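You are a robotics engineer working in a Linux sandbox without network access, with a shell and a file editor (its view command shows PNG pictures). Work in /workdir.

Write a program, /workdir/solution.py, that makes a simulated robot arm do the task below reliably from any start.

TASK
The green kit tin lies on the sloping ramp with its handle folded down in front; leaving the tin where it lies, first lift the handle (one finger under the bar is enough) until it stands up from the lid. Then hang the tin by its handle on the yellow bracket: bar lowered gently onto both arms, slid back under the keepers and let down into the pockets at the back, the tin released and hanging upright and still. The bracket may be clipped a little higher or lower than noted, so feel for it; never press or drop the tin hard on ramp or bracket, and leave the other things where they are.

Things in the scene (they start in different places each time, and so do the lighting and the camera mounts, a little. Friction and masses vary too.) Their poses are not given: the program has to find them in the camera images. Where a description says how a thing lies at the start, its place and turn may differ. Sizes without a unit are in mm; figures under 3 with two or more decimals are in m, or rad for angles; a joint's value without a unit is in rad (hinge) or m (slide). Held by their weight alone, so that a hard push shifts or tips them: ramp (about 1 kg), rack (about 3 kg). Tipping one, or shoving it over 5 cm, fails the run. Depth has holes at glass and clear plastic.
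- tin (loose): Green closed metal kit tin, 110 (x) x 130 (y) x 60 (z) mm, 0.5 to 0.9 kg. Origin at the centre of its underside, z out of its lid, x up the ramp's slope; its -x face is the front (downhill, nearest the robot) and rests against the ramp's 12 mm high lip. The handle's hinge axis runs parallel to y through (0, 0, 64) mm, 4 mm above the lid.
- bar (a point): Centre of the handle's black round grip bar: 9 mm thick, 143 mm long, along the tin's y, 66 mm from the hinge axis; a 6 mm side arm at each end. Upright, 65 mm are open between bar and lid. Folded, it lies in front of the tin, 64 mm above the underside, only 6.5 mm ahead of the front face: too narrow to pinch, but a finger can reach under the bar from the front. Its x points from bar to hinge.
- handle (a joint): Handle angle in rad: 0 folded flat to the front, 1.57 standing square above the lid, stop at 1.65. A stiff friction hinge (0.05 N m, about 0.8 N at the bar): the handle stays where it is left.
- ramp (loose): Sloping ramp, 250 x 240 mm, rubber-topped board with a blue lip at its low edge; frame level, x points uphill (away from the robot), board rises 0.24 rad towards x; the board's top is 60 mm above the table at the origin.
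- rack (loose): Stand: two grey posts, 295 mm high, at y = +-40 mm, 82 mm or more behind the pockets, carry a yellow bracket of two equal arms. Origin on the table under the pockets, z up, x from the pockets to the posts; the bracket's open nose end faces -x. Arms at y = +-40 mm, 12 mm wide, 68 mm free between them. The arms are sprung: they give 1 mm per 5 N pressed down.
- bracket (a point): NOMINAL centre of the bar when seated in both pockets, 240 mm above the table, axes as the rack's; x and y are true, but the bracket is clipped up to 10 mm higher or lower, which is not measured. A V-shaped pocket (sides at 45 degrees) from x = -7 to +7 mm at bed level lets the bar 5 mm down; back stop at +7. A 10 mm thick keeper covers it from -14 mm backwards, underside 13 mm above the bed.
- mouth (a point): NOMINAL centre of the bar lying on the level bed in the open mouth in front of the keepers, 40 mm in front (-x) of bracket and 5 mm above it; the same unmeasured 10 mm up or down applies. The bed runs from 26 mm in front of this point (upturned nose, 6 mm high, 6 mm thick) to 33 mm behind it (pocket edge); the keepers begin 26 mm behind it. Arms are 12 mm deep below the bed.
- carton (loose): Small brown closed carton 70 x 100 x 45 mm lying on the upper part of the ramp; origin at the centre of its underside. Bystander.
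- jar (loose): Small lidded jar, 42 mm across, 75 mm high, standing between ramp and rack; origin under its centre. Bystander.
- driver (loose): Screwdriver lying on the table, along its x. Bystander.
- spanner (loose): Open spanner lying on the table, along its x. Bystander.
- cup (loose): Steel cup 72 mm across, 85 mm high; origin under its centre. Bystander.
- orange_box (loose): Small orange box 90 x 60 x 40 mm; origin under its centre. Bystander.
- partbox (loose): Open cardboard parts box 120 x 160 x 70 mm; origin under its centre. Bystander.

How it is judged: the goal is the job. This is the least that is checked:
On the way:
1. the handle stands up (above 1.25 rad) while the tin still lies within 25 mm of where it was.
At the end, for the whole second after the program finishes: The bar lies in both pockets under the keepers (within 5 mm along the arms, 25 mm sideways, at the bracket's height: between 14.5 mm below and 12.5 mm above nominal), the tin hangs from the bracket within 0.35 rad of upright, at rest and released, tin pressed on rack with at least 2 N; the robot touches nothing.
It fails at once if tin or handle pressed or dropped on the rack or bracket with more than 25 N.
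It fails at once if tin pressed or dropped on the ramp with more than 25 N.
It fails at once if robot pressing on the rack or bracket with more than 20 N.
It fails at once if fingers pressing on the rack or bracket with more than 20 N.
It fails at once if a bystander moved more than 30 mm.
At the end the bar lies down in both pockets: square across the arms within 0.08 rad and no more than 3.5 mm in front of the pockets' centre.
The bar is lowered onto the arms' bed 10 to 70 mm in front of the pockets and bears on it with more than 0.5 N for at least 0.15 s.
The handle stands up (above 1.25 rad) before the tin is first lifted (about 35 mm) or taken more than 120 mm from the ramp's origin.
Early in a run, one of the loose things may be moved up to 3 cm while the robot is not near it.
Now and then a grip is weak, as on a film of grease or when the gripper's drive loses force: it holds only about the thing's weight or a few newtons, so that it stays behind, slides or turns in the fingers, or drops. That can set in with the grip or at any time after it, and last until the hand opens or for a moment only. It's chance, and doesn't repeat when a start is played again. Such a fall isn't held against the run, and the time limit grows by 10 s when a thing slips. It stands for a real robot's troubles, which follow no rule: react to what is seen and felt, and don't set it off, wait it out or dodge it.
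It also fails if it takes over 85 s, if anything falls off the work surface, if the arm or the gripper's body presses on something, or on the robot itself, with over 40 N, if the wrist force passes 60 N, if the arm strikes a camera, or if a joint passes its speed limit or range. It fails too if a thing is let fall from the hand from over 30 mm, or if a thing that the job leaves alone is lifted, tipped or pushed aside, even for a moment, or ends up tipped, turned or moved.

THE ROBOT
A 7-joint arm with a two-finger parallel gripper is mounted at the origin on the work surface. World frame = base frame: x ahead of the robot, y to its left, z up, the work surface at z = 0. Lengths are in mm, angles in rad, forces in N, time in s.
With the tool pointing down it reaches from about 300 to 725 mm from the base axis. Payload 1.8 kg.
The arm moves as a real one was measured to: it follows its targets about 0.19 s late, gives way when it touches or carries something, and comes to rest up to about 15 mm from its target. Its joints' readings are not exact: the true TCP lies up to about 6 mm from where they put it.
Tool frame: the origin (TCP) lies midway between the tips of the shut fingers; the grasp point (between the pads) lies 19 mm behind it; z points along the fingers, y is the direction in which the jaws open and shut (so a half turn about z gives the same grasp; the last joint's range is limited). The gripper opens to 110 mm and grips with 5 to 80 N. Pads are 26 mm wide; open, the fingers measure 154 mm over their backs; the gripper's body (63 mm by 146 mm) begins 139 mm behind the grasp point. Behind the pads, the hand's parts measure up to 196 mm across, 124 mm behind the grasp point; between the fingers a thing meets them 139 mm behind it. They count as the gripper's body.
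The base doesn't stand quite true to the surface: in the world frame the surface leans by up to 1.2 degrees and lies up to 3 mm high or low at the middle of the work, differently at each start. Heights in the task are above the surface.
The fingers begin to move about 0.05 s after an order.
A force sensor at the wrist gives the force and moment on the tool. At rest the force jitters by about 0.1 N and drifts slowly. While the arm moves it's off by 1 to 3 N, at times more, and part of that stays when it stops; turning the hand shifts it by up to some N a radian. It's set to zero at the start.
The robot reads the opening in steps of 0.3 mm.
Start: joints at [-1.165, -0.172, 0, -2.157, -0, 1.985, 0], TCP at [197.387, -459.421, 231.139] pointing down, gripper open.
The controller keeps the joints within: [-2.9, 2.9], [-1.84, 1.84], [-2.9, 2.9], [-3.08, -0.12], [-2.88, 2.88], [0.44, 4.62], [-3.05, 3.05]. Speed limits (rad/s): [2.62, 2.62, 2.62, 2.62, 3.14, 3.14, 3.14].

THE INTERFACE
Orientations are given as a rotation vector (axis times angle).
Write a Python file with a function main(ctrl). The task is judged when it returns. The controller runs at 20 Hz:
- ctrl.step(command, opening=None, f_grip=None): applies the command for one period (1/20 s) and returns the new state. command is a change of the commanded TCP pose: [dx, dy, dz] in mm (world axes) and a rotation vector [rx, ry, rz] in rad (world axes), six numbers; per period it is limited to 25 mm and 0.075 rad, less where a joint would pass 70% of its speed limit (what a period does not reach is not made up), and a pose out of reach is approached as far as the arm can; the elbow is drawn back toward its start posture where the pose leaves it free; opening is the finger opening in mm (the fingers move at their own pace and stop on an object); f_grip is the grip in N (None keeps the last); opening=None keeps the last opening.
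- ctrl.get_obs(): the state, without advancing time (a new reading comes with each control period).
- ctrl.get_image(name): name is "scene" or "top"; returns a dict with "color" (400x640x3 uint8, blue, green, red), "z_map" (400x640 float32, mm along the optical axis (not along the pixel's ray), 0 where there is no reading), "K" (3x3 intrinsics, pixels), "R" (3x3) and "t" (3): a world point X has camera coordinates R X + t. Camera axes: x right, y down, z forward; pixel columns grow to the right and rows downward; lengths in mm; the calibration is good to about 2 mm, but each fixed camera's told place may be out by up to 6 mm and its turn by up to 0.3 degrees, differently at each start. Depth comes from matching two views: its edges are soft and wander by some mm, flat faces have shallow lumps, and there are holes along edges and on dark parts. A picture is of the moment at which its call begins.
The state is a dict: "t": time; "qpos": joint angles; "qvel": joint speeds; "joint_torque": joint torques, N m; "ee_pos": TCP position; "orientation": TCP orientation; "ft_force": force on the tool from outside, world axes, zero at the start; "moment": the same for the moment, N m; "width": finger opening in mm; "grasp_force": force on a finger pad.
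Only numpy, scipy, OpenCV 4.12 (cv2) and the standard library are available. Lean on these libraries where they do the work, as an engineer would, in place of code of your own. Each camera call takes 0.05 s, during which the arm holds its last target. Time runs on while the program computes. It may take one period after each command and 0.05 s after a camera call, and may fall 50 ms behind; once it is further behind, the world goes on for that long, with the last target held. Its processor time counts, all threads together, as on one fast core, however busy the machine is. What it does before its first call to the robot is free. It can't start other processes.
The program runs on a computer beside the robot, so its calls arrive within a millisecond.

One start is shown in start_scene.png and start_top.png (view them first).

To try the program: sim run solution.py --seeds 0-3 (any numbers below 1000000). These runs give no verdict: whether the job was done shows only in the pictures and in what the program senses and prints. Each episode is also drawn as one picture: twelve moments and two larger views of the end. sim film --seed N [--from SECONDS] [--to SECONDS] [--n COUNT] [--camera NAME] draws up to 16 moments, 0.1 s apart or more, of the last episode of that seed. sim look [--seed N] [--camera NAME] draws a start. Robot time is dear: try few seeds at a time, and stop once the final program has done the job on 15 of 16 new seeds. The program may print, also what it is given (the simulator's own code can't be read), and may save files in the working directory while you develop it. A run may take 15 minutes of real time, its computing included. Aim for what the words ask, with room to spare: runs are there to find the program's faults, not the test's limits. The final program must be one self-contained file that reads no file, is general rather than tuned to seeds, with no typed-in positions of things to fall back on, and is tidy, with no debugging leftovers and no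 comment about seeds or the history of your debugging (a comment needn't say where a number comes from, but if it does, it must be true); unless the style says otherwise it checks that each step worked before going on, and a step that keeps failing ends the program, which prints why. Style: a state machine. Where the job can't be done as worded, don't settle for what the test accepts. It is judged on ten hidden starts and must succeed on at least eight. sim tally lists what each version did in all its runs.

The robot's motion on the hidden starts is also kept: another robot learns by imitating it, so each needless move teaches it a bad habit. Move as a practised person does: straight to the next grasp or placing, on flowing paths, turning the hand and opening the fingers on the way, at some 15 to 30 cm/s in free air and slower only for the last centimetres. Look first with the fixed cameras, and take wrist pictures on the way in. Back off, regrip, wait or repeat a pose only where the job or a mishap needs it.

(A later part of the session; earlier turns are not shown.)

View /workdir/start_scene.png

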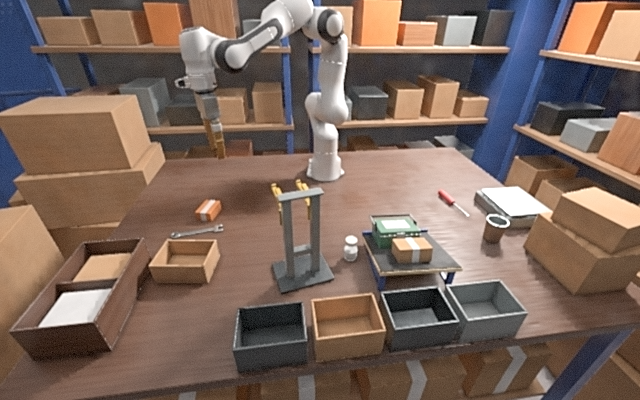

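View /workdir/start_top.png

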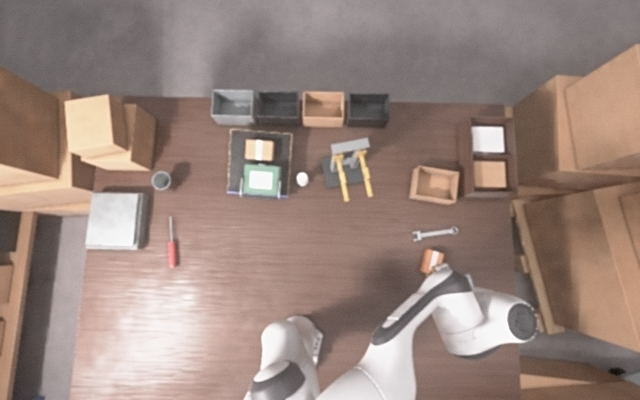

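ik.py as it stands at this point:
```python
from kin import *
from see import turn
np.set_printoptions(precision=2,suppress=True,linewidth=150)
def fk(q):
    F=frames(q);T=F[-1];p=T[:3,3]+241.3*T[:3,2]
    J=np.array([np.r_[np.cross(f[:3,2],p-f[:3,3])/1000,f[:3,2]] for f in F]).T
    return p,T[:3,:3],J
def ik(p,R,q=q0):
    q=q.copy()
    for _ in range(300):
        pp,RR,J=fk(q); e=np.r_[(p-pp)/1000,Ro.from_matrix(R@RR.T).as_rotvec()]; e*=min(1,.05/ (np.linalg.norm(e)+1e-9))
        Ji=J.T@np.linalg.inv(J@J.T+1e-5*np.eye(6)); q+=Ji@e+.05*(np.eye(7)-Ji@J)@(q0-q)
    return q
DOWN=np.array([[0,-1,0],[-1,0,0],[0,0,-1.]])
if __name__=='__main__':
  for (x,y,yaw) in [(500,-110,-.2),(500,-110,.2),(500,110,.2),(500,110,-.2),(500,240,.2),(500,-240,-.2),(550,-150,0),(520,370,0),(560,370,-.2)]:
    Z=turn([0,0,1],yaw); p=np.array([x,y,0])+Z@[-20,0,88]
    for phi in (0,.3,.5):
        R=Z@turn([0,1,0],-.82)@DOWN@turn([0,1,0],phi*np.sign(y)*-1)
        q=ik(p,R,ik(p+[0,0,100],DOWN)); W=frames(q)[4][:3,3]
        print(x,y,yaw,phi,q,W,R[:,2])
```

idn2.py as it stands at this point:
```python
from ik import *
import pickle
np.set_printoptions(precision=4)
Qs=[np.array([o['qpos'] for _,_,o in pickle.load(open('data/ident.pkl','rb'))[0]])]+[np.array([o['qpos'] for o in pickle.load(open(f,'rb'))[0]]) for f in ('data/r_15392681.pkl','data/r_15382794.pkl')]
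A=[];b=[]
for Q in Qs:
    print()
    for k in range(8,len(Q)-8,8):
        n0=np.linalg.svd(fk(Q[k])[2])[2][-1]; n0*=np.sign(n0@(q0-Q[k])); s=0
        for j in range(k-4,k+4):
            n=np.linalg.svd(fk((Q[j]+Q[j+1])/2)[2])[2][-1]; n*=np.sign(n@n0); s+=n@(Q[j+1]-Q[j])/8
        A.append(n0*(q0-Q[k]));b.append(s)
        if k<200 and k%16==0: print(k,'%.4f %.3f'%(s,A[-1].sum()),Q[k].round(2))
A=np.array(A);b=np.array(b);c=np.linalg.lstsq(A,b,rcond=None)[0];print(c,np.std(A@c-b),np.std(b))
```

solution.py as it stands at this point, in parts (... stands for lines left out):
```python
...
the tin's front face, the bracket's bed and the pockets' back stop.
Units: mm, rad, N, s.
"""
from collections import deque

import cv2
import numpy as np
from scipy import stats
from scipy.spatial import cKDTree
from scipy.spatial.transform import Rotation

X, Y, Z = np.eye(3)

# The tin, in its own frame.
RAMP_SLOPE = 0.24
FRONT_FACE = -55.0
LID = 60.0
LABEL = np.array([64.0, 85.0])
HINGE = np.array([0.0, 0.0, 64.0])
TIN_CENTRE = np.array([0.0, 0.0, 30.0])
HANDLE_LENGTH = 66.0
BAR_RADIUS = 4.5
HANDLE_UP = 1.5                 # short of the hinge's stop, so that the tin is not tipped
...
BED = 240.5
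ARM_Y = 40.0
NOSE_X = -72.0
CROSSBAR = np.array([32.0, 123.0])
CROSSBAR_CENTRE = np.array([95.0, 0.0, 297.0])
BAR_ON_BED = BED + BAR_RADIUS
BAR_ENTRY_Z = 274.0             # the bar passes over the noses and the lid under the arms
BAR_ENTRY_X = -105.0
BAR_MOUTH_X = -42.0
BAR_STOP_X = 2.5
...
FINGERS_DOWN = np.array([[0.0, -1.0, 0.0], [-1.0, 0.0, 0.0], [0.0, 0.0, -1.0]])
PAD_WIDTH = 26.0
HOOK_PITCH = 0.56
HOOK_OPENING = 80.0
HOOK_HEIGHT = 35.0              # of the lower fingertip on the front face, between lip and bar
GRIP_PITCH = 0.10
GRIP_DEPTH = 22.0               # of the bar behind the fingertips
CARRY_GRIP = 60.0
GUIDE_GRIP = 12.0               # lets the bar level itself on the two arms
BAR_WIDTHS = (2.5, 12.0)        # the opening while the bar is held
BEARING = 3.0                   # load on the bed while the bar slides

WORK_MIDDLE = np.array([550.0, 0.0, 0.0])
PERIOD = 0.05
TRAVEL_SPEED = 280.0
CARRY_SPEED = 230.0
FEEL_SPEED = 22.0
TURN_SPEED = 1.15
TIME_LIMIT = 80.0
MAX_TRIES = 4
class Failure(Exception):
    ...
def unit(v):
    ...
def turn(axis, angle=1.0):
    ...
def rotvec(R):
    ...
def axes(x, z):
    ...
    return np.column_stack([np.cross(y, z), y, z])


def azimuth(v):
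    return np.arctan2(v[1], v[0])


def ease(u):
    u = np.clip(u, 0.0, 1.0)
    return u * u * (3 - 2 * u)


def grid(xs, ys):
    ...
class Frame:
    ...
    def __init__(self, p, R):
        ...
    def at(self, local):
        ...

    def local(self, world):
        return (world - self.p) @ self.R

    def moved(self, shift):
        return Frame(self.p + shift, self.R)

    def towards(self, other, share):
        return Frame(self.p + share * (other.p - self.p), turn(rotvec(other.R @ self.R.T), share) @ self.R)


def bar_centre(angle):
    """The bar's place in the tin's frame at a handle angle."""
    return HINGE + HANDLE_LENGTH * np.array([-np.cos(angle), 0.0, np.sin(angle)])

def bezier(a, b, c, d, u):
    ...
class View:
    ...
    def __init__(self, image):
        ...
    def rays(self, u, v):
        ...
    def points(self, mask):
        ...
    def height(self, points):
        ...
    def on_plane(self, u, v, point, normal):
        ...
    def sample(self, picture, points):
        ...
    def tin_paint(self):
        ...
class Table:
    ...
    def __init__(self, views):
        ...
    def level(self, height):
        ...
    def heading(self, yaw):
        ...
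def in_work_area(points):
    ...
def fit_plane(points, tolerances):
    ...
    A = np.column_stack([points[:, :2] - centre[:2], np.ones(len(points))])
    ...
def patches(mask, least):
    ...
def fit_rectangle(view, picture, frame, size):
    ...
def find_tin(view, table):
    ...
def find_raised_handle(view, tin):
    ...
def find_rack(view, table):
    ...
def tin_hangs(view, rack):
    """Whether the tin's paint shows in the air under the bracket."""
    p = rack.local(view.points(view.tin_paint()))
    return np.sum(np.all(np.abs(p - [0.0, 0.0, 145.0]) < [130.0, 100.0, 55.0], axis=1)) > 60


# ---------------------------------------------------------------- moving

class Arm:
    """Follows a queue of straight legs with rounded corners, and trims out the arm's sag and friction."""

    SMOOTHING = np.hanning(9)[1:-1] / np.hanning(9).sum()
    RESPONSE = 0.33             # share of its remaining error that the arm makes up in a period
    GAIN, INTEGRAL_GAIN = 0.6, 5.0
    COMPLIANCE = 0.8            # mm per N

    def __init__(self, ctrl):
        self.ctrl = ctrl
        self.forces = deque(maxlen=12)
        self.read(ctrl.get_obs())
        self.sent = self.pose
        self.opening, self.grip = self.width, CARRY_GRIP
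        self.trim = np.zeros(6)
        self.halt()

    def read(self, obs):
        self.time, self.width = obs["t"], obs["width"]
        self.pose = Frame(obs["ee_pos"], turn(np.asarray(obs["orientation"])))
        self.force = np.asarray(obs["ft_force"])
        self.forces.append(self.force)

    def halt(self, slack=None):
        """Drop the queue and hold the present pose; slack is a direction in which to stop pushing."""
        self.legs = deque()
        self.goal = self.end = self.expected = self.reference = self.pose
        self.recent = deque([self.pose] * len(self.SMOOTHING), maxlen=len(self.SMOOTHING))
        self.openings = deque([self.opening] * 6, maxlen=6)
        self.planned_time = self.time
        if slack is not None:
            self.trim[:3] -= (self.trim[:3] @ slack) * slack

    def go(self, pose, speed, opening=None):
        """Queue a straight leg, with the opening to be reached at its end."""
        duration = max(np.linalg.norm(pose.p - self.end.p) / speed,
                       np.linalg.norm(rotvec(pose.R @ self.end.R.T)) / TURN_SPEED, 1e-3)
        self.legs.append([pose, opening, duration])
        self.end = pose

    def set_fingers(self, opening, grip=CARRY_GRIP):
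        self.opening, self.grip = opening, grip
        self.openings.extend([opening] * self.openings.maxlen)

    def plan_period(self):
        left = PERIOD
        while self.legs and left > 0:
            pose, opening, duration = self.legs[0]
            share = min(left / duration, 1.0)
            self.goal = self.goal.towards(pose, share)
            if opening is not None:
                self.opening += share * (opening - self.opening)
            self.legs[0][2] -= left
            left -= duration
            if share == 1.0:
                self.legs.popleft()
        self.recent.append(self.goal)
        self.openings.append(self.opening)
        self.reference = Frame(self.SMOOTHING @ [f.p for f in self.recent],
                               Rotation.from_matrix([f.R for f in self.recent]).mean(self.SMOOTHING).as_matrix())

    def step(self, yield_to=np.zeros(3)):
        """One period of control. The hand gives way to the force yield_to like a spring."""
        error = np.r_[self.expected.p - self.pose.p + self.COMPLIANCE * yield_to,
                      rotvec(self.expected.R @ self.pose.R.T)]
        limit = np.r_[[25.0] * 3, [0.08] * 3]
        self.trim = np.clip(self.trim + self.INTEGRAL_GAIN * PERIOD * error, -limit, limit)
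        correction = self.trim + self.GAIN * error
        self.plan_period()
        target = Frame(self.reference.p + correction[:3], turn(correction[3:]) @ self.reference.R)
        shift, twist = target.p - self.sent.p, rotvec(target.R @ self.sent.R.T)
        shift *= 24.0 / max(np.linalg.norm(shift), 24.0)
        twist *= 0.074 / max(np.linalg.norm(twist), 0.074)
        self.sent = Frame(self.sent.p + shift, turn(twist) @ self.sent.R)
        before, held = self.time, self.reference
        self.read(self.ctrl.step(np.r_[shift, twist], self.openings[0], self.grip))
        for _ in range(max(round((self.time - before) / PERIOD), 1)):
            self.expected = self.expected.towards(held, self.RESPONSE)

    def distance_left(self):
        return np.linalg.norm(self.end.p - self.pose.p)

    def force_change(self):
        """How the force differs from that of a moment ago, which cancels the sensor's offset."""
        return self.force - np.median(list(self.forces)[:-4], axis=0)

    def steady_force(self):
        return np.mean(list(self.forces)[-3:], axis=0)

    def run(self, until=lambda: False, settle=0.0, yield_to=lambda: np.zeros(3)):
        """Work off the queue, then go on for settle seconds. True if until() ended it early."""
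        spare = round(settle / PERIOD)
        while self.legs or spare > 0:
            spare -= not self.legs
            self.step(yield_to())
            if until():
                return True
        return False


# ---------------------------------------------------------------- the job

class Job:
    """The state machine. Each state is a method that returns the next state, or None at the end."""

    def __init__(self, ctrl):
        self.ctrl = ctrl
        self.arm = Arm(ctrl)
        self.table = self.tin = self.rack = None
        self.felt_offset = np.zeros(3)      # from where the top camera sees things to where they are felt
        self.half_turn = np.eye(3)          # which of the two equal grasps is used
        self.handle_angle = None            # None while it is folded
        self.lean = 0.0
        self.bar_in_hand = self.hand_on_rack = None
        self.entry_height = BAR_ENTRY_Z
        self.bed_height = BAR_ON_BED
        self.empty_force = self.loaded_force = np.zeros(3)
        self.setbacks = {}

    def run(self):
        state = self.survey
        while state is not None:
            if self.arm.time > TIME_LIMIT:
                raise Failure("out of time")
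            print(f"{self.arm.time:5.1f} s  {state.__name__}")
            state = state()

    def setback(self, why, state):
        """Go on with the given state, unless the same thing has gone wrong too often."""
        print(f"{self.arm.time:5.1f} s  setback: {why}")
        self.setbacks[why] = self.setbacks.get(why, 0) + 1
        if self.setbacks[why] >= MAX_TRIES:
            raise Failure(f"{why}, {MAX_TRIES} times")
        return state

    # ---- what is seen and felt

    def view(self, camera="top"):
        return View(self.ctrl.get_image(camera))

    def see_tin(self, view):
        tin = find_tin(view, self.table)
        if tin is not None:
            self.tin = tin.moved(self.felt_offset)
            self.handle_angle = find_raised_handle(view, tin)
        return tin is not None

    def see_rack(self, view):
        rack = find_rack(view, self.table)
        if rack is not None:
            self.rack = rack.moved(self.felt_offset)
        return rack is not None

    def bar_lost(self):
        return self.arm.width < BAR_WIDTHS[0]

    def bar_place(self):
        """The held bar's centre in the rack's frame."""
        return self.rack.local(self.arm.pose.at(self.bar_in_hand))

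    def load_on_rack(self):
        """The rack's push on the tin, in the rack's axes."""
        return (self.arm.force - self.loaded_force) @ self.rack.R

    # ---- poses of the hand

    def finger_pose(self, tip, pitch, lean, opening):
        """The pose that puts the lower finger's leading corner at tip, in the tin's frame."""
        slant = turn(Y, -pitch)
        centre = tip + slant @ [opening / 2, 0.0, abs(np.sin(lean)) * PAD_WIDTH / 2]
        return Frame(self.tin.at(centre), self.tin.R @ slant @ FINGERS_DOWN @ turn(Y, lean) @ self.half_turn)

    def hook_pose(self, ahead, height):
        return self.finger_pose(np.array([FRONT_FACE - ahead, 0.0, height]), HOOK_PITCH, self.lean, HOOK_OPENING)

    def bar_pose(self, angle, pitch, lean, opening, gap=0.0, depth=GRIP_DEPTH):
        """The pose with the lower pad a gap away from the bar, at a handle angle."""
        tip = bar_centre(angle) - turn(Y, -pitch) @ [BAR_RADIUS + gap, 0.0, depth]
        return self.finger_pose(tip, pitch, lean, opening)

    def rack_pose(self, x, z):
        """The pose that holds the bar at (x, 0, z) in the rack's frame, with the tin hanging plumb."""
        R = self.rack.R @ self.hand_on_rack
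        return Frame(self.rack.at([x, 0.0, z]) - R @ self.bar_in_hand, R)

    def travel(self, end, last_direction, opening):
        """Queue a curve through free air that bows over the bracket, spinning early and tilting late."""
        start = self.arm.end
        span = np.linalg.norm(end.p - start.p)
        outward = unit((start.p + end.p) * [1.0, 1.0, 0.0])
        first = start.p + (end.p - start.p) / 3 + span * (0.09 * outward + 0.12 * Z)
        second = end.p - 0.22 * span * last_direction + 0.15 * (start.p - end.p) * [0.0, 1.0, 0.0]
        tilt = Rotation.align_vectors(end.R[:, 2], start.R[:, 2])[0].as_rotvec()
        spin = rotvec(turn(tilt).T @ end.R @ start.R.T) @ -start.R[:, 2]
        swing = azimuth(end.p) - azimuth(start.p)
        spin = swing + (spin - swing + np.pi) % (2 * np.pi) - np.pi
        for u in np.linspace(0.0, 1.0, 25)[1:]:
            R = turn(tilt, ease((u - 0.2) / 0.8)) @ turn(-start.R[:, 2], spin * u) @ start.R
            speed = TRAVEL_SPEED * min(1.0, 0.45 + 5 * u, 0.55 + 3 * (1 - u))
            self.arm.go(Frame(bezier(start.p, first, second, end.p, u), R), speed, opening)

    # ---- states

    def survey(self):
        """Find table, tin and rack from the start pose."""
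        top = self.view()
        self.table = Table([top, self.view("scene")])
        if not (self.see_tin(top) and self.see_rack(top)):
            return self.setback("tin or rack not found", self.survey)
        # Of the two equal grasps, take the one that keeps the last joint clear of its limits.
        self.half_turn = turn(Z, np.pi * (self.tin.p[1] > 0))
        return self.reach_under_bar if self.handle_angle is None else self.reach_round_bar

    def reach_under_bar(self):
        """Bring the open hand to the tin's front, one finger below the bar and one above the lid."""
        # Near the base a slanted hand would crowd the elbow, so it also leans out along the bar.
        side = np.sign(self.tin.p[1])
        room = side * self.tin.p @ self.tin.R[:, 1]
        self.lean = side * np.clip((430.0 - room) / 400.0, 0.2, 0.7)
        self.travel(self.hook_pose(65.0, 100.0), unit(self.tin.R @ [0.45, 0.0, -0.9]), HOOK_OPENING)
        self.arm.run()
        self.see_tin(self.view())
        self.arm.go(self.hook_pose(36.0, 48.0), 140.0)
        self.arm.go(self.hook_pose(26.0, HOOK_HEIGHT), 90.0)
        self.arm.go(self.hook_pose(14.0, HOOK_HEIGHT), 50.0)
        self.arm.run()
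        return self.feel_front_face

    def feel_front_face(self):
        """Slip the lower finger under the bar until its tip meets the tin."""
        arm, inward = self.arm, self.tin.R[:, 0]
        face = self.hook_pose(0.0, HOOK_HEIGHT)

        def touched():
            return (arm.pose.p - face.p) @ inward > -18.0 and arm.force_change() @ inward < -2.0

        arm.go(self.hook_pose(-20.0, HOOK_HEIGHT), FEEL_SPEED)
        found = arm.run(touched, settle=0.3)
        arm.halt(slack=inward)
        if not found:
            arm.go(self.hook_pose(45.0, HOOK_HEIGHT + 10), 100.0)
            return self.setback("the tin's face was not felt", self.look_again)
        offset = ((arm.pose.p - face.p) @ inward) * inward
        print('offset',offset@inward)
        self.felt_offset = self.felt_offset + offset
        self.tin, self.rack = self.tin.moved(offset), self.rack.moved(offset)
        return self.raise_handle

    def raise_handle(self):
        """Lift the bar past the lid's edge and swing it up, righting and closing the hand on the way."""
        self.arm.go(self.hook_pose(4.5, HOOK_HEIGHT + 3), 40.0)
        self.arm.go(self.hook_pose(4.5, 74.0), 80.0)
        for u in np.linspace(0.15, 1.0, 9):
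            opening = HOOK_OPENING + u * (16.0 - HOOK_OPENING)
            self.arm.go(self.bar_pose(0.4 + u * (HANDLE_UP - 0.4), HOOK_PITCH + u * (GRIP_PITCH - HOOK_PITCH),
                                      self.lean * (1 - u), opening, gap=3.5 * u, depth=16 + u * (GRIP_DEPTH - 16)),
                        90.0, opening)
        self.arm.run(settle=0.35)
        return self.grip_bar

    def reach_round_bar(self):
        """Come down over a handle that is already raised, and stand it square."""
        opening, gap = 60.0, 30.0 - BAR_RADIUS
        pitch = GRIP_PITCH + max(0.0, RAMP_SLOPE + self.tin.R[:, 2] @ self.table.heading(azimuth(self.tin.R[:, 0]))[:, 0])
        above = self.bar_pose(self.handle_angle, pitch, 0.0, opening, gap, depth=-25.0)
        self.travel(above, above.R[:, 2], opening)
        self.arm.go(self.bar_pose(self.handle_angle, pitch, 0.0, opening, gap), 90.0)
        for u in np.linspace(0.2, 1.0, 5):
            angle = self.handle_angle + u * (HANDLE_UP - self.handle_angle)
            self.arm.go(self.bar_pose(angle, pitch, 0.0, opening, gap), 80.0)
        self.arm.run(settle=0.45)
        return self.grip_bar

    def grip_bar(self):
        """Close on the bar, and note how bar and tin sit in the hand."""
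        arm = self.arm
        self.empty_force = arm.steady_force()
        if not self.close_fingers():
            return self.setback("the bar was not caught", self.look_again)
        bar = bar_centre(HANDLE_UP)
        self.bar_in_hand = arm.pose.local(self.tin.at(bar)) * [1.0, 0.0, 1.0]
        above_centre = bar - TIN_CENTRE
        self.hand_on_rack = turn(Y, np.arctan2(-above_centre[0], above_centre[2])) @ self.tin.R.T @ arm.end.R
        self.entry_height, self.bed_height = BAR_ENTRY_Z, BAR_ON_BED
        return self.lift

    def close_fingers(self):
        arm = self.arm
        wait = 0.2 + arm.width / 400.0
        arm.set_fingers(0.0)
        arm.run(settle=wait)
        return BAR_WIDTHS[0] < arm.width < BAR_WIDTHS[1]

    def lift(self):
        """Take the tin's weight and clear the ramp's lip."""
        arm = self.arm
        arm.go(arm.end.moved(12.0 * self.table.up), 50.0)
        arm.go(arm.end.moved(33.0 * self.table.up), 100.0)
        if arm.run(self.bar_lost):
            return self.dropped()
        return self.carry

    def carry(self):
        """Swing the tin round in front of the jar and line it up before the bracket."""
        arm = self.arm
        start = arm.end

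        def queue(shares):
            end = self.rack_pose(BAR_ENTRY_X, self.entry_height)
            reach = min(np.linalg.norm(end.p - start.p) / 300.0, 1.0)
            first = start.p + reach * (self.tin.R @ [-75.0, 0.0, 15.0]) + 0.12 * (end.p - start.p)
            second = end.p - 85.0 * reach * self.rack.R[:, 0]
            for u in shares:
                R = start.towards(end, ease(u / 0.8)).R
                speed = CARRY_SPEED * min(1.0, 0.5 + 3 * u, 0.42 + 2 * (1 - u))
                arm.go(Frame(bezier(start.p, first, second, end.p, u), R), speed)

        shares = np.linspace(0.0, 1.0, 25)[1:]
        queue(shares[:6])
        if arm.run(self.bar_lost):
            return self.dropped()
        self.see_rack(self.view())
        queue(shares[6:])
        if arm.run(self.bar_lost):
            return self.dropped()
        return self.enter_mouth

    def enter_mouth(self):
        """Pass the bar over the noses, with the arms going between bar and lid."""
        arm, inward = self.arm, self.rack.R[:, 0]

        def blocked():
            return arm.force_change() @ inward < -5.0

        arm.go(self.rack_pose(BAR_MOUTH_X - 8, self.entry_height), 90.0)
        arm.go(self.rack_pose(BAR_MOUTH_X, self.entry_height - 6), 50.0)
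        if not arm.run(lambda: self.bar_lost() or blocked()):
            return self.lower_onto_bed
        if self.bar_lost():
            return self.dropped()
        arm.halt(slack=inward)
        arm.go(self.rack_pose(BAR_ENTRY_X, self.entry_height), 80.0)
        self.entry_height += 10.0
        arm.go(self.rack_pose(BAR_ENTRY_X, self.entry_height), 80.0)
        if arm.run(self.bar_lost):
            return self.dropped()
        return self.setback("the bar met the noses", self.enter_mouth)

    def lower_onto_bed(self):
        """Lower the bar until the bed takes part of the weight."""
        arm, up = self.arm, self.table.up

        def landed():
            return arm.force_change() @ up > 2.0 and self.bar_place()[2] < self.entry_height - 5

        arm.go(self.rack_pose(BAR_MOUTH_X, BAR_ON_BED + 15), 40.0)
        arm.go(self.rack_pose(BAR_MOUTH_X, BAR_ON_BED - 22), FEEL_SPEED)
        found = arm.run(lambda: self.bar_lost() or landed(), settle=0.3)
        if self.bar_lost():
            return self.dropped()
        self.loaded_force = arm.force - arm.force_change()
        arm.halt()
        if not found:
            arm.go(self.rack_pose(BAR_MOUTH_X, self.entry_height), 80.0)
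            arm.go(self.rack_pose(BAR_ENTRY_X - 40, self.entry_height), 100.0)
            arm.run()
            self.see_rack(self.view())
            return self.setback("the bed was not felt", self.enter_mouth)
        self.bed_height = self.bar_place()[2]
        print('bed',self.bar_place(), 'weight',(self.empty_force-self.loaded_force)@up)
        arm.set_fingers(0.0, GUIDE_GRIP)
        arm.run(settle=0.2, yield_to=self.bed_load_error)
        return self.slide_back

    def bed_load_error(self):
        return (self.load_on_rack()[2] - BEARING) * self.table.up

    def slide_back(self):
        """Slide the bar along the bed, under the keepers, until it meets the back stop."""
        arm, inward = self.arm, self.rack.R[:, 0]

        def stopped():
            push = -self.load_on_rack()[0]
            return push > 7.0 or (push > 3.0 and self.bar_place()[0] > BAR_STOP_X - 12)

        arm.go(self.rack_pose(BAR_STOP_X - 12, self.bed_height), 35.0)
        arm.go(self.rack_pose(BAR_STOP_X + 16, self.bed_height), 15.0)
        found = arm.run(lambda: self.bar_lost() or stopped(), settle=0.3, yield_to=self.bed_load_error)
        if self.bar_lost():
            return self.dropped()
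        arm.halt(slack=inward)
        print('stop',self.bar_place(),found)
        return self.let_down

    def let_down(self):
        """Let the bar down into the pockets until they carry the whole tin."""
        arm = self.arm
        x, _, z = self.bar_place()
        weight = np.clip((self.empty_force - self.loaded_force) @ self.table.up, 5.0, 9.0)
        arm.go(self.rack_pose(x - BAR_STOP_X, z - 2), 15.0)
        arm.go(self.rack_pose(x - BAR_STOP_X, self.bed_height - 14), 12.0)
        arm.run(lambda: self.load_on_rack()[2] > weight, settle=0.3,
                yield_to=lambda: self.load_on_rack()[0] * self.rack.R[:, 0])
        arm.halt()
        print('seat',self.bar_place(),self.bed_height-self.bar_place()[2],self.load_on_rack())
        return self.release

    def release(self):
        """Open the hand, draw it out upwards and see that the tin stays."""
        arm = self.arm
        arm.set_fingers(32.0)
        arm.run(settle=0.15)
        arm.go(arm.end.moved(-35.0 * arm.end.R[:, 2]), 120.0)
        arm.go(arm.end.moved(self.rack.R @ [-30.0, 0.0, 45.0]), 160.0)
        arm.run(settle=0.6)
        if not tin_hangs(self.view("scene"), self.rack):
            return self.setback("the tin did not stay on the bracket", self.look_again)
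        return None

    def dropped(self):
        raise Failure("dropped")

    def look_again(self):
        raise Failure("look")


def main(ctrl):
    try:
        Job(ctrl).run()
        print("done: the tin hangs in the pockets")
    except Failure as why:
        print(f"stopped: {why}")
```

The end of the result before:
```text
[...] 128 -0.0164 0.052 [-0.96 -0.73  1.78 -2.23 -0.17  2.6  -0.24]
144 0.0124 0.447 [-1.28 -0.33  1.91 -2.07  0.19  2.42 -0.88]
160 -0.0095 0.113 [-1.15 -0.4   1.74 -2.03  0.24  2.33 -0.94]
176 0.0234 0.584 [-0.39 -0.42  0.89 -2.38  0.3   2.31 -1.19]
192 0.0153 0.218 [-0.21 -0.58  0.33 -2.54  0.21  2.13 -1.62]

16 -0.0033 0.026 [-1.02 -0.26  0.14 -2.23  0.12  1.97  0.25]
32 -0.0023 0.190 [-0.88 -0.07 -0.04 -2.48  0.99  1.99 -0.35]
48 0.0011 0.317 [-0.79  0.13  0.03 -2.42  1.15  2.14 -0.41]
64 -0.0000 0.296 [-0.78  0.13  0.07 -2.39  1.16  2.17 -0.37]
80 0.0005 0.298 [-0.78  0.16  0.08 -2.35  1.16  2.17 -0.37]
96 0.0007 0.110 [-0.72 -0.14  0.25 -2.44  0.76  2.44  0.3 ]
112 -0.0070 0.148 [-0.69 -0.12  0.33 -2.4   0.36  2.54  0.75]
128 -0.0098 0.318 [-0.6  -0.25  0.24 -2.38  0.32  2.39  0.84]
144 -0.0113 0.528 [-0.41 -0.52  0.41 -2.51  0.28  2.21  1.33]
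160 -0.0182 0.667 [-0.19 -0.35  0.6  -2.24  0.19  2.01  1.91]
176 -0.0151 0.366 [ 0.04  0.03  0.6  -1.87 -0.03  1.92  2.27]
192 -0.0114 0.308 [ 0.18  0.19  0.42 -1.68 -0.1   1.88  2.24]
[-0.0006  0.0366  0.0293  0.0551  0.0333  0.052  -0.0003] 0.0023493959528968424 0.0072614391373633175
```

```bash
cd /workdir; cat > plant.py <<'E'
from ik import *
import pickle
LIM=np.array([2.62]*4+[3.14]*3)*.7*.05
MASK=np.array([0,1,1,1,1,1,0])
def ikstep(q,p,R,g=.04):
    q_=q.copy()
    for k in range(3):
        pp,RR,J=fk(q); e=np.r_[(p-pp)/1000,Ro.from_matrix(R@RR.T).as_rotvec()]
        Ji=J.T@np.linalg.inv(J@J.T+1e-5*np.eye(6)); q=q+Ji@e+(g*(np.eye(7)-Ji@J)@((q0-q)*MASK) if k==0 else 0)
    s=(abs(q-q_)/LIM).max()
    return q_+(q-q_)/max(s,1),s
def replay(seq,g=.04):
    q=q0.copy();T=[];S=[];pp,pR=seq[0]
    for p,R in seq:
        a,A,_=fk(q); q,s=ikstep(q,a+p-pp,R@pR.T@A,g);pp,pR=p,R;T.append(q);S.append(s)
    return np.array(T),np.array(S)
def dyn(par,st,u0,u1):
    w,tau,c,b,d=par; q,v,z=st; h=.005
    for i in range(10):
        u=u0+(u1-u0)*np.clip((i+1)/10-d,0,1)
        v=v+h*w*w*(u-q-tau*v-c*z); q=q+h*v; z=np.clip(z+h*(v-abs(v)*z)/b,-1,1)
    return q,v,z
if __name__=='__main__':
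  from scipy.optimize import least_squares
  np.set_printoptions(precision=4)
  l=pickle.load(open('data/ident.pkl','rb'))[0][:255]
  D=[([(p,R) for p,R,o in l],np.array([o['qpos'] for _,_,o in l]),np.array([o['t'] for _,_,o in l]))]
  for f,n in (('data/r_15392681.pkl',100),('data/r_15382794.pkl',200)):
    L=pickle.load(open(f,'rb'))[0][:n]; D.append(([(o['sent'],o['sentR']) for o in L],np.array([o['qpos'] for o in L]),np.array([o['t'] for o in L])))
  for g in (.03,.04,.05):
    for seq,Q,t in D:
        T,S=replay(seq,g); print(g,abs(T[:-3]-Q[3:]).mean(0),S.max())
  Ts=[replay(s)[0] for s,_,_ in D]
  def res(x):
    par=[x[:7],x[7:14],x[14:21],x[21],0]; out=[]
    for T,(_,Q,t) in zip(Ts,D):
        st=(Q[0],np.zeros(7),np.zeros(7)); u=T[0]; 
        for k in range(len(T)):
            if k and t[k]-t[k-1]>.075: st=dyn(par,st,u,u)
            st=dyn(par,st,u,T[k]); u=T[k]
            out.append(Jc[len(out)]@(st[0]-Q[k]))
    return np.concatenate(out)
  Jc=[fk(q)[2]*np.array([1000]*3+[300]*3)[:,None] for _,Q,_ in D for q in Q]
  r=least_squares(res,np.r_[[10]*7,[.15]*7,[.008]*7,.002],bounds=(np.r_[[3]*7,[0]*14,.0005],np.r_[[30]*7,[.3]*14,.05]),x_scale=np.r_[[10]*7,[.15]*7,[.008]*7,.002],max_nfev=12,loss='soft_l1')
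  print(r.x[:21].reshape(3,7),r.x[21],r.fun.reshape(-1,6).std(0)); np.save('par.npy',r.x)
E
time python3 plant.py
```

```text
0.03 [0.0108 0.0244 0.0084 0.0206 0.016  0.0166 0.0209] 0.6822959317403932
0.03 [0.0208 0.0542 0.023  0.0353 0.0387 0.017  0.0319] 0.7458012261247987
0.03 [0.0204 0.0353 0.024  0.0332 0.0225 0.0252 0.0305] 1.4410144638654048
0.04 [0.0278 0.0244 0.0245 0.0206 0.0154 0.0185 0.022 ] 0.6991081870665572
0.04 [0.0248 0.0592 0.0161 0.037  0.0412 0.0164 0.0312] 0.8894172965188993
0.04 [0.0337 0.0356 0.0294 0.0326 0.0258 0.0236 0.0351] 1.445263987833085
0.05 [0.0434 0.0242 0.0407 0.0205 0.0158 0.02   0.0232] 0.713759737959598
0.05 [0.0345 0.0716 0.0197 0.0376 0.0654 0.0222 0.0536] 1.183036389213374
0.05 [0.0633 0.0361 0.0584 0.0321 0.0308 0.0226 0.04  ] 1.449246865550673
[[7.1751 6.6028 7.1844 6.4778 8.7083 8.6005 7.8283]
 [0.1906 0.2188 0.1907 0.2291 0.1992 0.1732 0.2042]
 [0.0016 0.0098 0.     0.007  0.0137 0.0117 0.0149]] 0.0005005402238830327 [3.7475 4.0087 5.4396 2.6911 2.9341 1.6807]

real	0m37.146s
user	0m39.532s
sys	0m0.142s
```

```bash
cd /workdir; sed -i 's/g=.04/g=.03/g; s/for g in (.03,.04,.05)/for g in (.025,.03)/; s/x\[21\],0\]/x[21],x[22]]/; s/\[.008\]\*7,.002\],bounds=(np.r_\[\[3\]\*7,\[0\]\*14,.0005\],np.r_\[\[30\]\*7,\[.3\]\*14,.05\]),x_scale=np.r_\[\[10\]\*7,\[.15\]\*7,\[.008\]\*7,.002\]/[.008]*7,.002,.2],bounds=(np.r_[[3]*7,[0]*14,.0005,-1],np.r_[[30]*7,[.3]*14,.05,1]),x_scale=np.r_[[10]*7,[.15]*7,[.008]*7,.002,.3]/; s/r.x\[21\],r.fun/r.x[21:],r.fun/' plant.py
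sed -i "s/('data\/r_15382794.pkl',200)/('data\/r_15382794.pkl',18)/; s/max_nfev=12/max_nfev=25/" plant.py; time python3 plant.py
```

```text
0.025 [0.0127 0.0244 0.0129 0.0207 0.0168 0.0155 0.0203] 0.6729737539726669
0.025 [0.0235 0.0603 0.0285 0.0346 0.066  0.0182 0.0519] 0.6891350844153427
0.025 [0.0103 0.0292 0.0102 0.0263 0.0145 0.0117 0.0251] 0.5240007652241606
0.03 [0.0108 0.0244 0.0084 0.0206 0.016  0.0166 0.0209] 0.6822959317403932
0.03 [0.0208 0.0542 0.023  0.0353 0.0387 0.017  0.0319] 0.7458012261247987
0.03 [0.0101 0.0292 0.0105 0.0263 0.0143 0.0116 0.0251] 0.5236730272913327
[[ 8.7978  7.6523  8.9383  7.7053 10.7105 12.3936 10.055 ]
 [ 0.1667  0.1891  0.1657  0.1984  0.1604  0.145   0.1686]
 [ 0.0014  0.0112  0.      0.0075  0.0152  0.0126  0.0159]] [0.0005 1.    ] [3.4158 2.2416 2.5174 2.337  2.4486 1.2587]

real	0m44.995s
user	0m48.968s
sys	0m0.234s
```

```bash
cd /workdir; python3 - <<'E'
s=open('solution.py').read()
a=s.index('class Arm:'); b=s.index('    def set_fingers')
s=s[:a]+'''class Arm:
    """Follows a queue of straight legs with rounded corners, and trims out the arm's sag and friction.

    The trim is the difference between the measured pose and that of an ideal arm, a damped
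    second-order lag one period late, which is given the same commands.
    """

    SMOOTHING = np.hanning(10)[1:-1] / np.hanning(10).sum()
    IDEAL_LAG = expm(PERIOD * np.array([[0.0, -1.0], [8.5 ** 2, -2 * 0.74 * 8.5]]))
    TRIM_RATE = 0.4
    TRIM_LIMIT = np.array([30.0] * 3 + [0.15] * 3)
    COMPLIANCE = 0.8            # mm per N

    def __init__(self, ctrl):
        self.ctrl = ctrl
        self.forces = deque(maxlen=12)
        self.read(ctrl.get_obs())
        self.sent = self.pose
        self.opening, self.grip = self.width, CARRY_GRIP
        self.trim = np.zeros(6)
        self.halt()

    def read(self, obs):
        self.time, self.width = obs["t"], obs["width"]
        self.pose = Frame(obs["ee_pos"], turn(np.asarray(obs["orientation"])))
        self.force = np.asarray(obs["ft_force"])
        self.forces.append(self.force)

    def halt(self, slack=None):
        """Drop the queue and hold the present pose; slack is a direction in which to stop pushing."""
        self.legs = deque()
        self.goal = self.end = self.reference = self.pose
        self.recent = deque([self.pose] * len(self.SMOOTHING), maxlen=len(self.SMOOTHING))
        self.openings = deque([self.opening] * 8, maxlen=8)     # the fingers wait for the slower arm
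        if slack is not None:
            self.trim[:3] -= (self.trim[:3] @ slack + 2.0) * slack
        self.lag = np.array([self.pose.step_to(self.sent) - self.trim, np.zeros(6)])

    def go(self, pose, speed, opening=None, turn_speed=TURN_SPEED):
        """Queue a straight leg, with the opening to be reached at its end."""
        change = self.end.step_to(pose)
        duration = max(np.linalg.norm(change[:3]) / speed, np.linalg.norm(change[3:]) / turn_speed, 1e-3)
        self.legs.append([pose, opening, duration])
        self.end = pose

'''+s[b:]
a=s.index('    def step(self, yield_to'); b=s.index('    def force_change')
s=s[:a]+'''    def step(self, yield_to):
        """One period of control. The hand gives way to the force yield_to like a spring."""
        error = self.pose.step_to(self.sent) - self.lag[0]
        error[:3] += self.COMPLIANCE * yield_to
        self.trim = np.clip(self.trim + self.TRIM_RATE * (error - self.trim), -self.TRIM_LIMIT, self.TRIM_LIMIT)
        self.plan_period()
        command = self.sent.step_to(self.reference.stepped(self.trim))
        command[:3] *= 24.0 / max(np.linalg.norm(command[:3]), 24.0)
        command[3:] *= 0.074 / max(np.linalg.norm(command[3:]), 0.074)
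        self.sent = self.sent.stepped(command)
        before = self.time
        self.read(self.ctrl.step(command, self.openings[0], self.grip))
        self.lag = np.linalg.matrix_power(self.IDEAL_LAG, round((self.time - before) / PERIOD)) @ self.lag
        self.lag[0] += command

'''+s[b:]
s=s.replace('''    def towards(self, other, share):
        return Frame(self.p + share * (other.p - self.p), turn(rotvec(other.R @ self.R.T), share) @ self.R)
''','''    def step_to(self, other):
        """The shift and the rotation vector, in world axes, that lead to the other pose."""
        return np.r_[other.p - self.p, rotvec(other.R @ self.R.T)]

    def stepped(self, step):
        return Frame(self.p + step[:3], turn(step[3:]) @ self.R)

    def towards(self, other, share):
        return self.stepped(share * self.step_to(other))
''')
s=s.replace("from scipy import stats\n","from scipy import stats\nfrom scipy.linalg import expm\n")
s=s.replace('''    def steady_force(self):
        return np.mean(list(self.forces)[-3:], axis=0)

''','')
s=s.replace("CARRY_GRIP = 60.0","CARRY_GRIP = 50.0").replace("BEARING = 3.0                   # load on the bed while the bar slides","BEARING = 3.0                   # load on the bed while the bar slides\nTIN_WEIGHT = 7.0                # middle of its range")
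s=s.replace("        self.empty_force = arm.steady_force()\n","").replace("self.empty_force = self.loaded_force = np.zeros(3)","self.loaded_force = np.zeros(3)     # the force reading with the whole tin in the hand")
s=s.replace(", 'weight',(self.empty_force-self.loaded_force)@up","")
s=s.replace("90.0, opening)\n        self.arm.run(settle=0.35)","90.0, opening, turn_speed=0.75)\n        self.arm.run(settle=0.45)")
a=s.index("        arm.halt(slack=inward)\n        print('stop'"); b=s.index('def main')
s=s[:a]+'''        arm.halt(slack=inward)
        print('stop',self.bar_place(),found)
        if not found:
            return self.setback("the back stop was not felt", self.back_out)
        if self.bar_place()[0] < BAR_STOP_X - 12:
            return self.setback("the bar stuck in front of the pockets", self.back_out)
        return self.let_down

    def back_out(self):
        """Draw the bar back into the open mouth and lift it, to feel for the bed afresh."""
        arm = self.arm
        arm.set_fingers(0.0)
        arm.go(self.rack_pose(BAR_MOUTH_X, self.bed_height + 1), 35.0)
        arm.go(self.rack_pose(BAR_MOUTH_X, self.bed_height + 20), 50.0)
        if arm.run(self.bar_lost, settle=0.5):
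            return self.dropped()
        return self.lower_onto_bed

    def let_down(self):
        """Let the bar down into the pockets until they carry the whole tin."""
        arm, inward = self.arm, self.rack.R[:, 0]
        x, _, z = self.bar_place()
        arm.go(self.rack_pose(x - BAR_STOP_X, z - 2), 20.0)
        arm.go(self.rack_pose(x - BAR_STOP_X, self.bed_height - 15), 15.0)
        arm.run(lambda: self.load_on_rack()[2] > TIN_WEIGHT, settle=0.3,
                yield_to=lambda: self.load_on_rack()[0] * inward)
        arm.halt()
        x, _, z = self.bar_place()
        print('seat',self.bar_place(),self.bed_height-self.bar_place()[2],self.load_on_rack())
        if z > self.bed_height - 2 and x < -7:
            return self.setback("the bar did not sink into the pockets", self.slide_back)
        return self.release

    def release(self):
        """Open the hand, draw it out upwards and see that the tin stays."""
        arm = self.arm
        arm.set_fingers(32.0)
        arm.run(settle=0.1)
        arm.go(arm.end.moved(-35.0 * arm.end.R[:, 2]), 110.0)
        arm.go(arm.end.moved(self.rack.R @ [-25.0, 0.0, 40.0]), 150.0)
        arm.run(settle=0.6)
        if not tin_hangs(self.view("scene"), self.rack):
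            return self.setback("the tin did not stay on the bracket", self.look_again)
        return None

    # ---- after a mishap

    def dropped(self):
        """Stop, and see whether the tin has fallen onto the bracket or further."""
        arm = self.arm
        arm.halt()
        x, y, _ = self.bar_place()
        on_bracket = False
        if x > NOSE_X - 10 and abs(y) < ARM_Y:
            arm.run(settle=0.4)
            on_bracket = tin_hangs(self.view("scene"), self.rack)
        return self.setback("the tin slipped from the fingers", self.regrip_on_bed if on_bracket else self.look_again)

    def regrip_on_bed(self):
        """Take hold of the bar again where it has fallen, on the bracket's bed."""
        arm = self.arm
        x = np.clip(self.bar_place()[0], -55.0, 0.0)
        arm.set_fingers(50.0)
        arm.run(settle=0.15)
        arm.go(self.rack_pose(x, self.bed_height), 60.0)
        arm.run(settle=0.6)
        if not self.close_fingers(GUIDE_GRIP):
            return self.setback("the bar was not caught on the bed", self.regrip_on_bed)
        arm.run(settle=0.2)
        self.bed_height = self.bar_place()[2]
        self.loaded_force = arm.force - TIN_WEIGHT * self.table.up
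        return self.slide_back

    def look_again(self):
        """Draw the hand up and back, and if need be aside, until the top camera sees the tin."""
        arm = self.arm
        arm.set_fingers(max(arm.opening, 60.0))
        arm.run(settle=0.1)
        here = arm.end
        radius, bearing = np.linalg.norm(here.p[:2]), azimuth(here.p)
        upright = self.table.heading(azimuth(self.tin.R[:, 0])) @ turn(Y, -0.15) @ FINGERS_DOWN @ self.half_turn
        back = Frame(turn(Z, bearing) @ [max(radius - 130.0, 400.0), 0.0, max(here.p[2] + 30.0, 240.0)], upright)
        arm.go(here.moved(30.0 * Z), 120.0)
        away = np.sign(azimuth(self.tin.p) - azimuth(self.rack.p))
        for swing in (0.0, 0.4, 0.8, -0.4, -0.8):
            aside = turn(Z, np.clip(bearing + away * swing, -0.9, 0.9) - bearing)
            arm.go(Frame(aside @ back.p, aside @ back.R), 220.0)
            arm.run(settle=0.3)
            view = self.view()
            if self.see_tin(view):
                self.see_rack(view)
                return self.reach_under_bar if self.handle_angle is None else self.reach_round_bar
        raise Failure("the tin is nowhere to be seen lying lid up")


'''+s[b:]
s=s.replace("def close_fingers(self):","def close_fingers(self, grip):").replace("        arm.set_fingers(0.0)\n        arm.run(settle=wait)","        arm.set_fingers(0.0, grip)\n        arm.run(settle=wait)").replace("self.close_fingers():","self.close_fingers(CARRY_GRIP):")
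open('solution.py','w').write(s)
E
cat > fake.py <<'E'
import sys,io,contextlib
from plant import *
import solution as S
from multiprocessing import Pool
x=np.load('par.npy'); PAR=[x[:7],x[7:14],x[14:21],.001,1.]
class Fake:
    def __init__(s): s.qt=q0.copy(); s.u=q0.copy(); s.st=(q0.copy(),np.zeros(7),np.zeros(7)); s.t=0; s.w=110; s.log=[]; s.J=None; s.state=''
    def get_obs(s):
        p,R,_=fk(s.st[0]); F=np.zeros(3); J=s.J
        if s.state=='feel_front_face': F=-J.tin.R[:,0]*2*max(0,(p-J.hook_pose(0,35).p)@J.tin.R[:,0])
        if s.state=='lower_onto_bed': F=np.array([0,0,2*max(0,245-J.rack.local(p+R@J.bar_in_hand)[2])])
        return dict(t=s.t,ee_pos=p,orientation=Ro.from_matrix(R).as_rotvec(),ft_force=F,width=max(s.w,5))
    def get_image(s,n): s.st=dyn(PAR,s.st,s.u,s.u); s.t+=.05
    def step(s,c,w,g):
        a,A,_=fk(s.qt); s.qt,sat=ikstep(s.qt,a+c[:3],Ro.from_rotvec(c[3:]).as_matrix()@A)
        s.st=dyn(PAR,s.st,s.u,s.qt); s.u=s.qt; s.t+=.05; s.w=w; o=s.get_obs()
        s.log.append((s.state,s.st[0],sat,o['ee_pos'],Ro.from_rotvec(o['orientation']).as_matrix(),w,s.J.arm.reference.p,s.t)); return o
def one(c):
    tx,ty,tyaw,rx,ry,ryaw=c; f=Fake(); J=S.Job(f); f.J=J
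    J.table=S.Table.__new__(S.Table); J.table.up=np.array([0,0,1.])
    J.tin=S.Frame([tx,ty,49],J.table.heading(tyaw)@S.turn(S.Y,-.24)); J.rack=S.Frame([rx,ry,0],J.table.heading(ryaw))
    J.view=lambda n='top':f.get_image(n); J.see_tin=J.see_rack=lambda v:True; J.half_turn=S.turn(S.Z,np.pi*(ty>0))
    st=J.reach_under_bar
    with contextlib.redirect_stdout(io.StringIO()):
        while st.__name__ not in('slide_back','look_again'): f.state=st.__name__; st=st()
    L=f.log; Q=np.array([l[1] for l in L]); out='%-32s'%str(c)
    for nm in ('reach_under_bar','raise_handle','carry'): out+=' %.2f'%max(l[2] for l in L if l[0]==nm)
    R=[l for l in L if l[0]=='raise_handle']; F=[l for l in L if l[0]=='feel_front_face']
    def tip(l):
        Rr=l[4]@J.half_turn; return min((J.tin.local(l[3]+Rr@[a,l[5]/2,0]) for a in(-13,13)),key=lambda p:p[2])
    up=[tip(l) for l in R]; up=[p[0] for p in up if 45<p[2]<68]
    rk=[J.rack.local(l[3]) for l in L if l[0]=='reach_under_bar']; near=max([p[0] for p in rk if abs(p[1])<110]+[-999])
    E=[J.rack.local(l[3]+l[4]@J.bar_in_hand) for l in L if l[0] in('carry','enter_mouth','lower_onto_bed')]; e=next(p for p in E if p[0]>-78 and abs(p[1])<60)
    g=[l for l in L if l[0]=='grip_bar'][0]
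    out+=' |q3| %.1f q4 %.2f q7 %.1f q2 %.1f r%.2f| tipz %.0f..%.0f upx %.0f..%.0f grip %s nose %s pass %.0f t %.1f %.1f'%(abs(Q[:,2]).max(),Q[:,3].min(),abs(Q[:,6]).max(),Q[:,1].min(),J.lean,min(tip(l)[2] for l in F),tip(F[-1])[2],min(up),max(up),(J.tin.local(g[3]+g[4]@[0,0,-22])-S.bar_centre(1.5)).round(),e[1:].round(),near,F[0][7],f.t)
    return out,L
C=[(515,-110,-.22,600,140,.2),(515,-110,.22,650,140,-.2),(570,-150,0,545,340,0),(515,-260,-.22,545,200,.2),(570,-260,.22,650,330,-.2),
   (515,300,.22,545,-250,.2),(515,300,-.22,545,-150,-.2),(575,350,-.16,545,-247,.1),(575,390,.22,650,-260,-.2),(520,390,-.22,600,-180,0),(520,220,.22,600,-180,0),(520,140,.1,600,-180,0)]
if __name__=='__main__':
    for o,L in Pool(4).map(one,C): print(o)
E
OMP_NUM_THREADS=1 python3 fake.py
```

```text
(515, -110, -0.22, 600, 140, 0.2) 0.52 0.78 0.37 |q3| 0.6 q4 -2.91 q7 1.6 q2 -0.6 r-0.70| tipz 33..35 upx -58..-58 grip [ 7. -4.  7.] nose [  1. 275.] pass -999 t 2.7 10.6
(515, -110, 0.22, 650, 140, -0.2) 0.44 0.59 0.51 |q3| 0.7 q4 -2.63 q7 2.1 q2 -0.5 r-0.53| tipz 34..35 upx -58..-58 grip [-5.  5. -1.] nose [  1. 275.] pass -999 t 2.5 10.6
(570, -150, 0, 545, 340, 0)      0.49 0.73 0.26 |q3| 0.7 q4 -2.59 q7 2.2 q2 -0.6 r-0.70| tipz 34..35 upx -58..-57 grip [-3.  2.  2.] nose [  1. 275.] pass -999 t 2.6 11.8
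(515, -260, -0.22, 545, 200, 0.2) 0.50 0.72 0.29 |q3| 0.5 q4 -2.63 q7 1.7 q2 -0.7 r-0.70| tipz 34..35 upx -58..-57 grip [-3.  2.  2.] nose [  0. 273.] pass -999 t 2.3 11.3
(570, -260, 0.22, 650, 330, -0.2) 0.65 0.67 0.35 |q3| 0.7 q4 -2.46 q7 2.5 q2 -0.4 r-0.20| tipz 33..35 upx -60..-59 grip [2. 1. 7.] nose [  1. 275.] pass -999 t 2.3 11.4
(515, 300, 0.22, 545, -250, 0.2) 0.55 0.65 0.26 |q3| 1.8 q4 -2.96 q7 2.3 q2 -1.4 r0.62| tipz 36..36 upx -55..-54 grip [-1.  2. -3.] nose [ -1. 275.] pass -244 t 4.0 13.4
(515, 300, -0.22, 545, -150, -0.2) 0.53 0.46 0.38 |q3| 1.8 q4 -2.84 q7 1.6 q2 -1.2 r0.20| tipz 35..35 upx -57..-55 grip [-5. -1. -5.] nose [ -4. 274.] pass -248 t 4.2 12.7
(575, 350, -0.16, 545, -247, 0.1) 0.65 0.45 0.70 |q3| 1.9 q4 -2.74 q7 2.2 q2 -1.1 r0.20| tipz 35..35 upx -58..-56 grip [2. 4. 5.] nose [ -3. 275.] pass -227 t 4.5 13.8
(575, 390, 0.22, 650, -260, -0.2) 0.59 0.60 0.64 |q3| 2.0 q4 -2.83 q7 1.8 q2 -1.1 r0.44| tipz 35..35 upx -57..-55 grip [3. 3. 6.] nose [ -0. 275.] pass -351 t 4.4 13.9
(520, 390, -0.22, 600, -180, 0)  0.67 0.42 0.66 |q3| 1.9 q4 -2.73 q7 1.9 q2 -1.2 r0.20| tipz 35..35 upx -58..-56 grip [-2. -3. -2.] nose [ -1. 275.] pass -302 t 4.6 13.7
(520, 220, 0.22, 600, -180, 0)   0.58 0.72 0.27 |q3| 1.8 q4 -3.05 q7 1.9 q2 -1.4 r0.70| tipz 35..35 upx -55..-54 grip [ 1.  2. -2.] nose [ -1. 275.] pass -285 t 3.8 12.5
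(520, 140, 0.1, 600, -180, 0)    0.59 0.72 0.32 |q3| 1.7 q4 -3.08 q7 1.9 q2 -1.4 r0.70| tipz 34..35 upx -55..-54 grip [ 1.  1. -2.] nose [ -1. 275.] pass -281 t 3.6 12.1
```

```bash
cd /workdir; python3 - <<'E'
s=open('solution.py').read()
a=s.index('    def travel'); b=s.index('    # ---- states')
s=s[:a]+'''    def travel(self, end, last_direction, opening):
        """Queue a sweep about the base that arches over the bracket, spinning evenly and tilting late."""
        start = self.arm.end
        span = np.linalg.norm(end.p - start.p)
        a, c, d = (to_cylinder(p) for p in (start.p, end.p - min(0.25 * span, 170.0) * last_direction, end.p))
        swing = d[1] - a[1]
        b = a + (d - a) * [1 / 3, 0.25, 0.0] + [0.0, 0.0, 0.2 * span]
        c[0] = (c[0] + d[0]) / 2
        c[1] -= 0.15 * swing
        tilt = Rotation.align_vectors(end.R[:, 2], start.R[:, 2])[0].as_rotvec()
        spin = rotvec(turn(tilt).T @ end.R @ start.R.T) @ -start.R[:, 2]
        spin = swing + (spin - swing + np.pi) % (2 * np.pi) - np.pi
        tilting = min(TS / span, 0.9)
        for u in np.linspace(0.0, 1.0, 25)[1:]:
            R = turn(tilt, ease(1 - (1 - u) / tilting)) @ turn(-start.R[:, 2], spin * u) @ start.R
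            speed = TRAVEL_SPEED * min(1.0, 0.45 + 5 * u, 0.55 + 3 * (1 - u))
            self.arm.go(Frame(from_cylinder(bezier(a, b, c, d, u)), R), speed, opening)

'''+s[b:]
s=s.replace('''def ease(u):''','''def to_cylinder(p):
    return np.array([np.hypot(p[0], p[1]), azimuth(p), p[2]])


def from_cylinder(c):
    return np.array([c[0] * np.cos(c[1]), c[0] * np.sin(c[1]), c[2]])


def ease(u):''').replace("TS /","400.0 /")
open('solution.py','w').write(s)
s=open('fake.py').read()
s=s.replace("near=max([p[0] for p in rk if abs(p[1])<110]+[-999])","near=min([np.hypot(max(-72-55-p[0],0),max(p[2]-275,0)) for p in rk if abs(p[1])<110]+[999])")
s=s.replace("out+=' |q3|","out+=' '+str(F[-1][1].round(1))+' |q3|")
open('fake.py','w').write(s)
E
OMP_NUM_THREADS=1 python3 fake.py
```

```text
(515, -110, -0.22, 600, 140, 0.2) 0.44 0.78 0.37 [-0.7 -0.  -0.1 -2.7  1.4  2.2 -0.4] |q3| 0.6 q4 -2.90 q7 1.6 q2 -0.6 r-0.70| tipz 33..35 upx -58..-58 grip [ 7. -4.  7.] nose [  1. 275.] pass 999 t 2.8 10.7
(515, -110, 0.22, 650, 140, -0.2) 0.38 0.59 0.51 [-0.8  0.1  0.1 -2.5  1.1  2.1 -0.4] |q3| 0.7 q4 -2.63 q7 2.1 q2 -0.5 r-0.53| tipz 34..35 upx -58..-58 grip [-5.  4. -1.] nose [  1. 275.] pass 999 t 2.6 10.6
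(570, -150, 0, 545, 340, 0)      0.41 0.73 0.27 [-0.9  0.3  0.1 -2.3  1.2  2.  -0.3] |q3| 0.7 q4 -2.59 q7 2.2 q2 -0.6 r-0.70| tipz 34..35 upx -58..-56 grip [-3.  2.  2.] nose [  1. 275.] pass 999 t 2.7 11.9
(515, -260, -0.22, 545, 200, 0.2) 0.50 0.72 0.29 [-1.   0.2  0.  -2.3  1.2  2.  -0.4] |q3| 0.5 q4 -2.63 q7 1.7 q2 -0.7 r-0.70| tipz 34..35 upx -58..-57 grip [-3.  2.  2.] nose [  0. 273.] pass 999 t 2.3 11.2
(570, -260, 0.22, 650, 330, -0.2) 0.52 0.67 0.35 [-0.9  0.2  0.1 -2.3  1.2  2.3 -0.5] |q3| 0.7 q4 -2.46 q7 2.5 q2 -0.4 r-0.20| tipz 33..35 upx -60..-59 grip [2. 1. 7.] nose [  1. 275.] pass 999 t 2.3 11.4
(515, 300, 0.22, 545, -250, 0.2) 0.68 0.66 0.26 [-0.9 -0.8  1.8 -2.4 -0.4  2.5 -0.1] |q3| 1.8 q4 -2.66 q7 2.3 q2 -0.8 r0.62| tipz 35..35 upx -56..-54 grip [-1.  1. -3.] nose [ -1. 275.] pass 34 t 4.4 13.9
(515, 300, -0.22, 545, -150, -0.2) 0.73 0.46 0.36 [-0.9 -0.6  1.8 -2.4 -0.4  2.6  0.1] |q3| 1.8 q4 -2.58 q7 1.6 q2 -0.6 r0.20| tipz 35..35 upx -59..-55 grip [-4. -0. -4.] nose [ -4. 274.] pass 25 t 4.7 13.2
(575, 350, -0.16, 545, -247, 0.1) 0.73 0.60 0.35 [ 0.6  0.3  0.3 -2.1 -1.2  2.2  0.4] |q3| 0.9 q4 -2.53 q7 2.2 q2 -0.6 r0.20| tipz 31..31 upx -60..-57 grip [ 1. -3.  5.] nose [ -1. 275.] pass 36 t 4.9 14.4
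(575, 390, 0.22, 650, -260, -0.2) 0.93 0.74 0.27 [ 0.6  0.4  0.4 -2.1 -1.4  2.1  0.3] |q3| 1.2 q4 -2.42 q7 1.8 q2 -0.3 r0.44| tipz 30..33 upx -60..-57 grip [ 1. -1.  7.] nose [ -0. 274.] pass 47 t 4.9 14.5
(520, 390, -0.22, 600, -180, 0)  0.65 0.51 0.34 [ 0.8  0.4  0.2 -2.  -1.1  2.1  0.5] |q3| 0.8 q4 -2.49 q7 1.9 q2 -0.5 r0.20| tipz 30..32 upx -60..-59 grip [-1. -6. -2.] nose [ -1. 274.] pass 35 t 5.1 14.4
(520, 220, 0.22, 600, -180, 0)   0.62 0.72 0.27 [-0.8 -0.8  1.8 -2.5 -0.5  2.6 -0.1] |q3| 1.8 q4 -2.82 q7 1.9 q2 -0.9 r0.70| tipz 35..35 upx -55..-54 grip [ 1.  2. -2.] nose [ -1. 275.] pass 37 t 4.1 12.9
(520, 140, 0.1, 600, -180, 0)    0.59 0.72 0.32 [-0.9 -0.7  1.7 -2.6 -0.5  2.6 -0. ] |q3| 1.7 q4 -2.89 q7 1.9 q2 -1.0 r0.70| tipz 34..35 upx -55..-54 grip [ 1.  1. -2.] nose [ -1. 275.] pass 57 t 3.8 12.3
```

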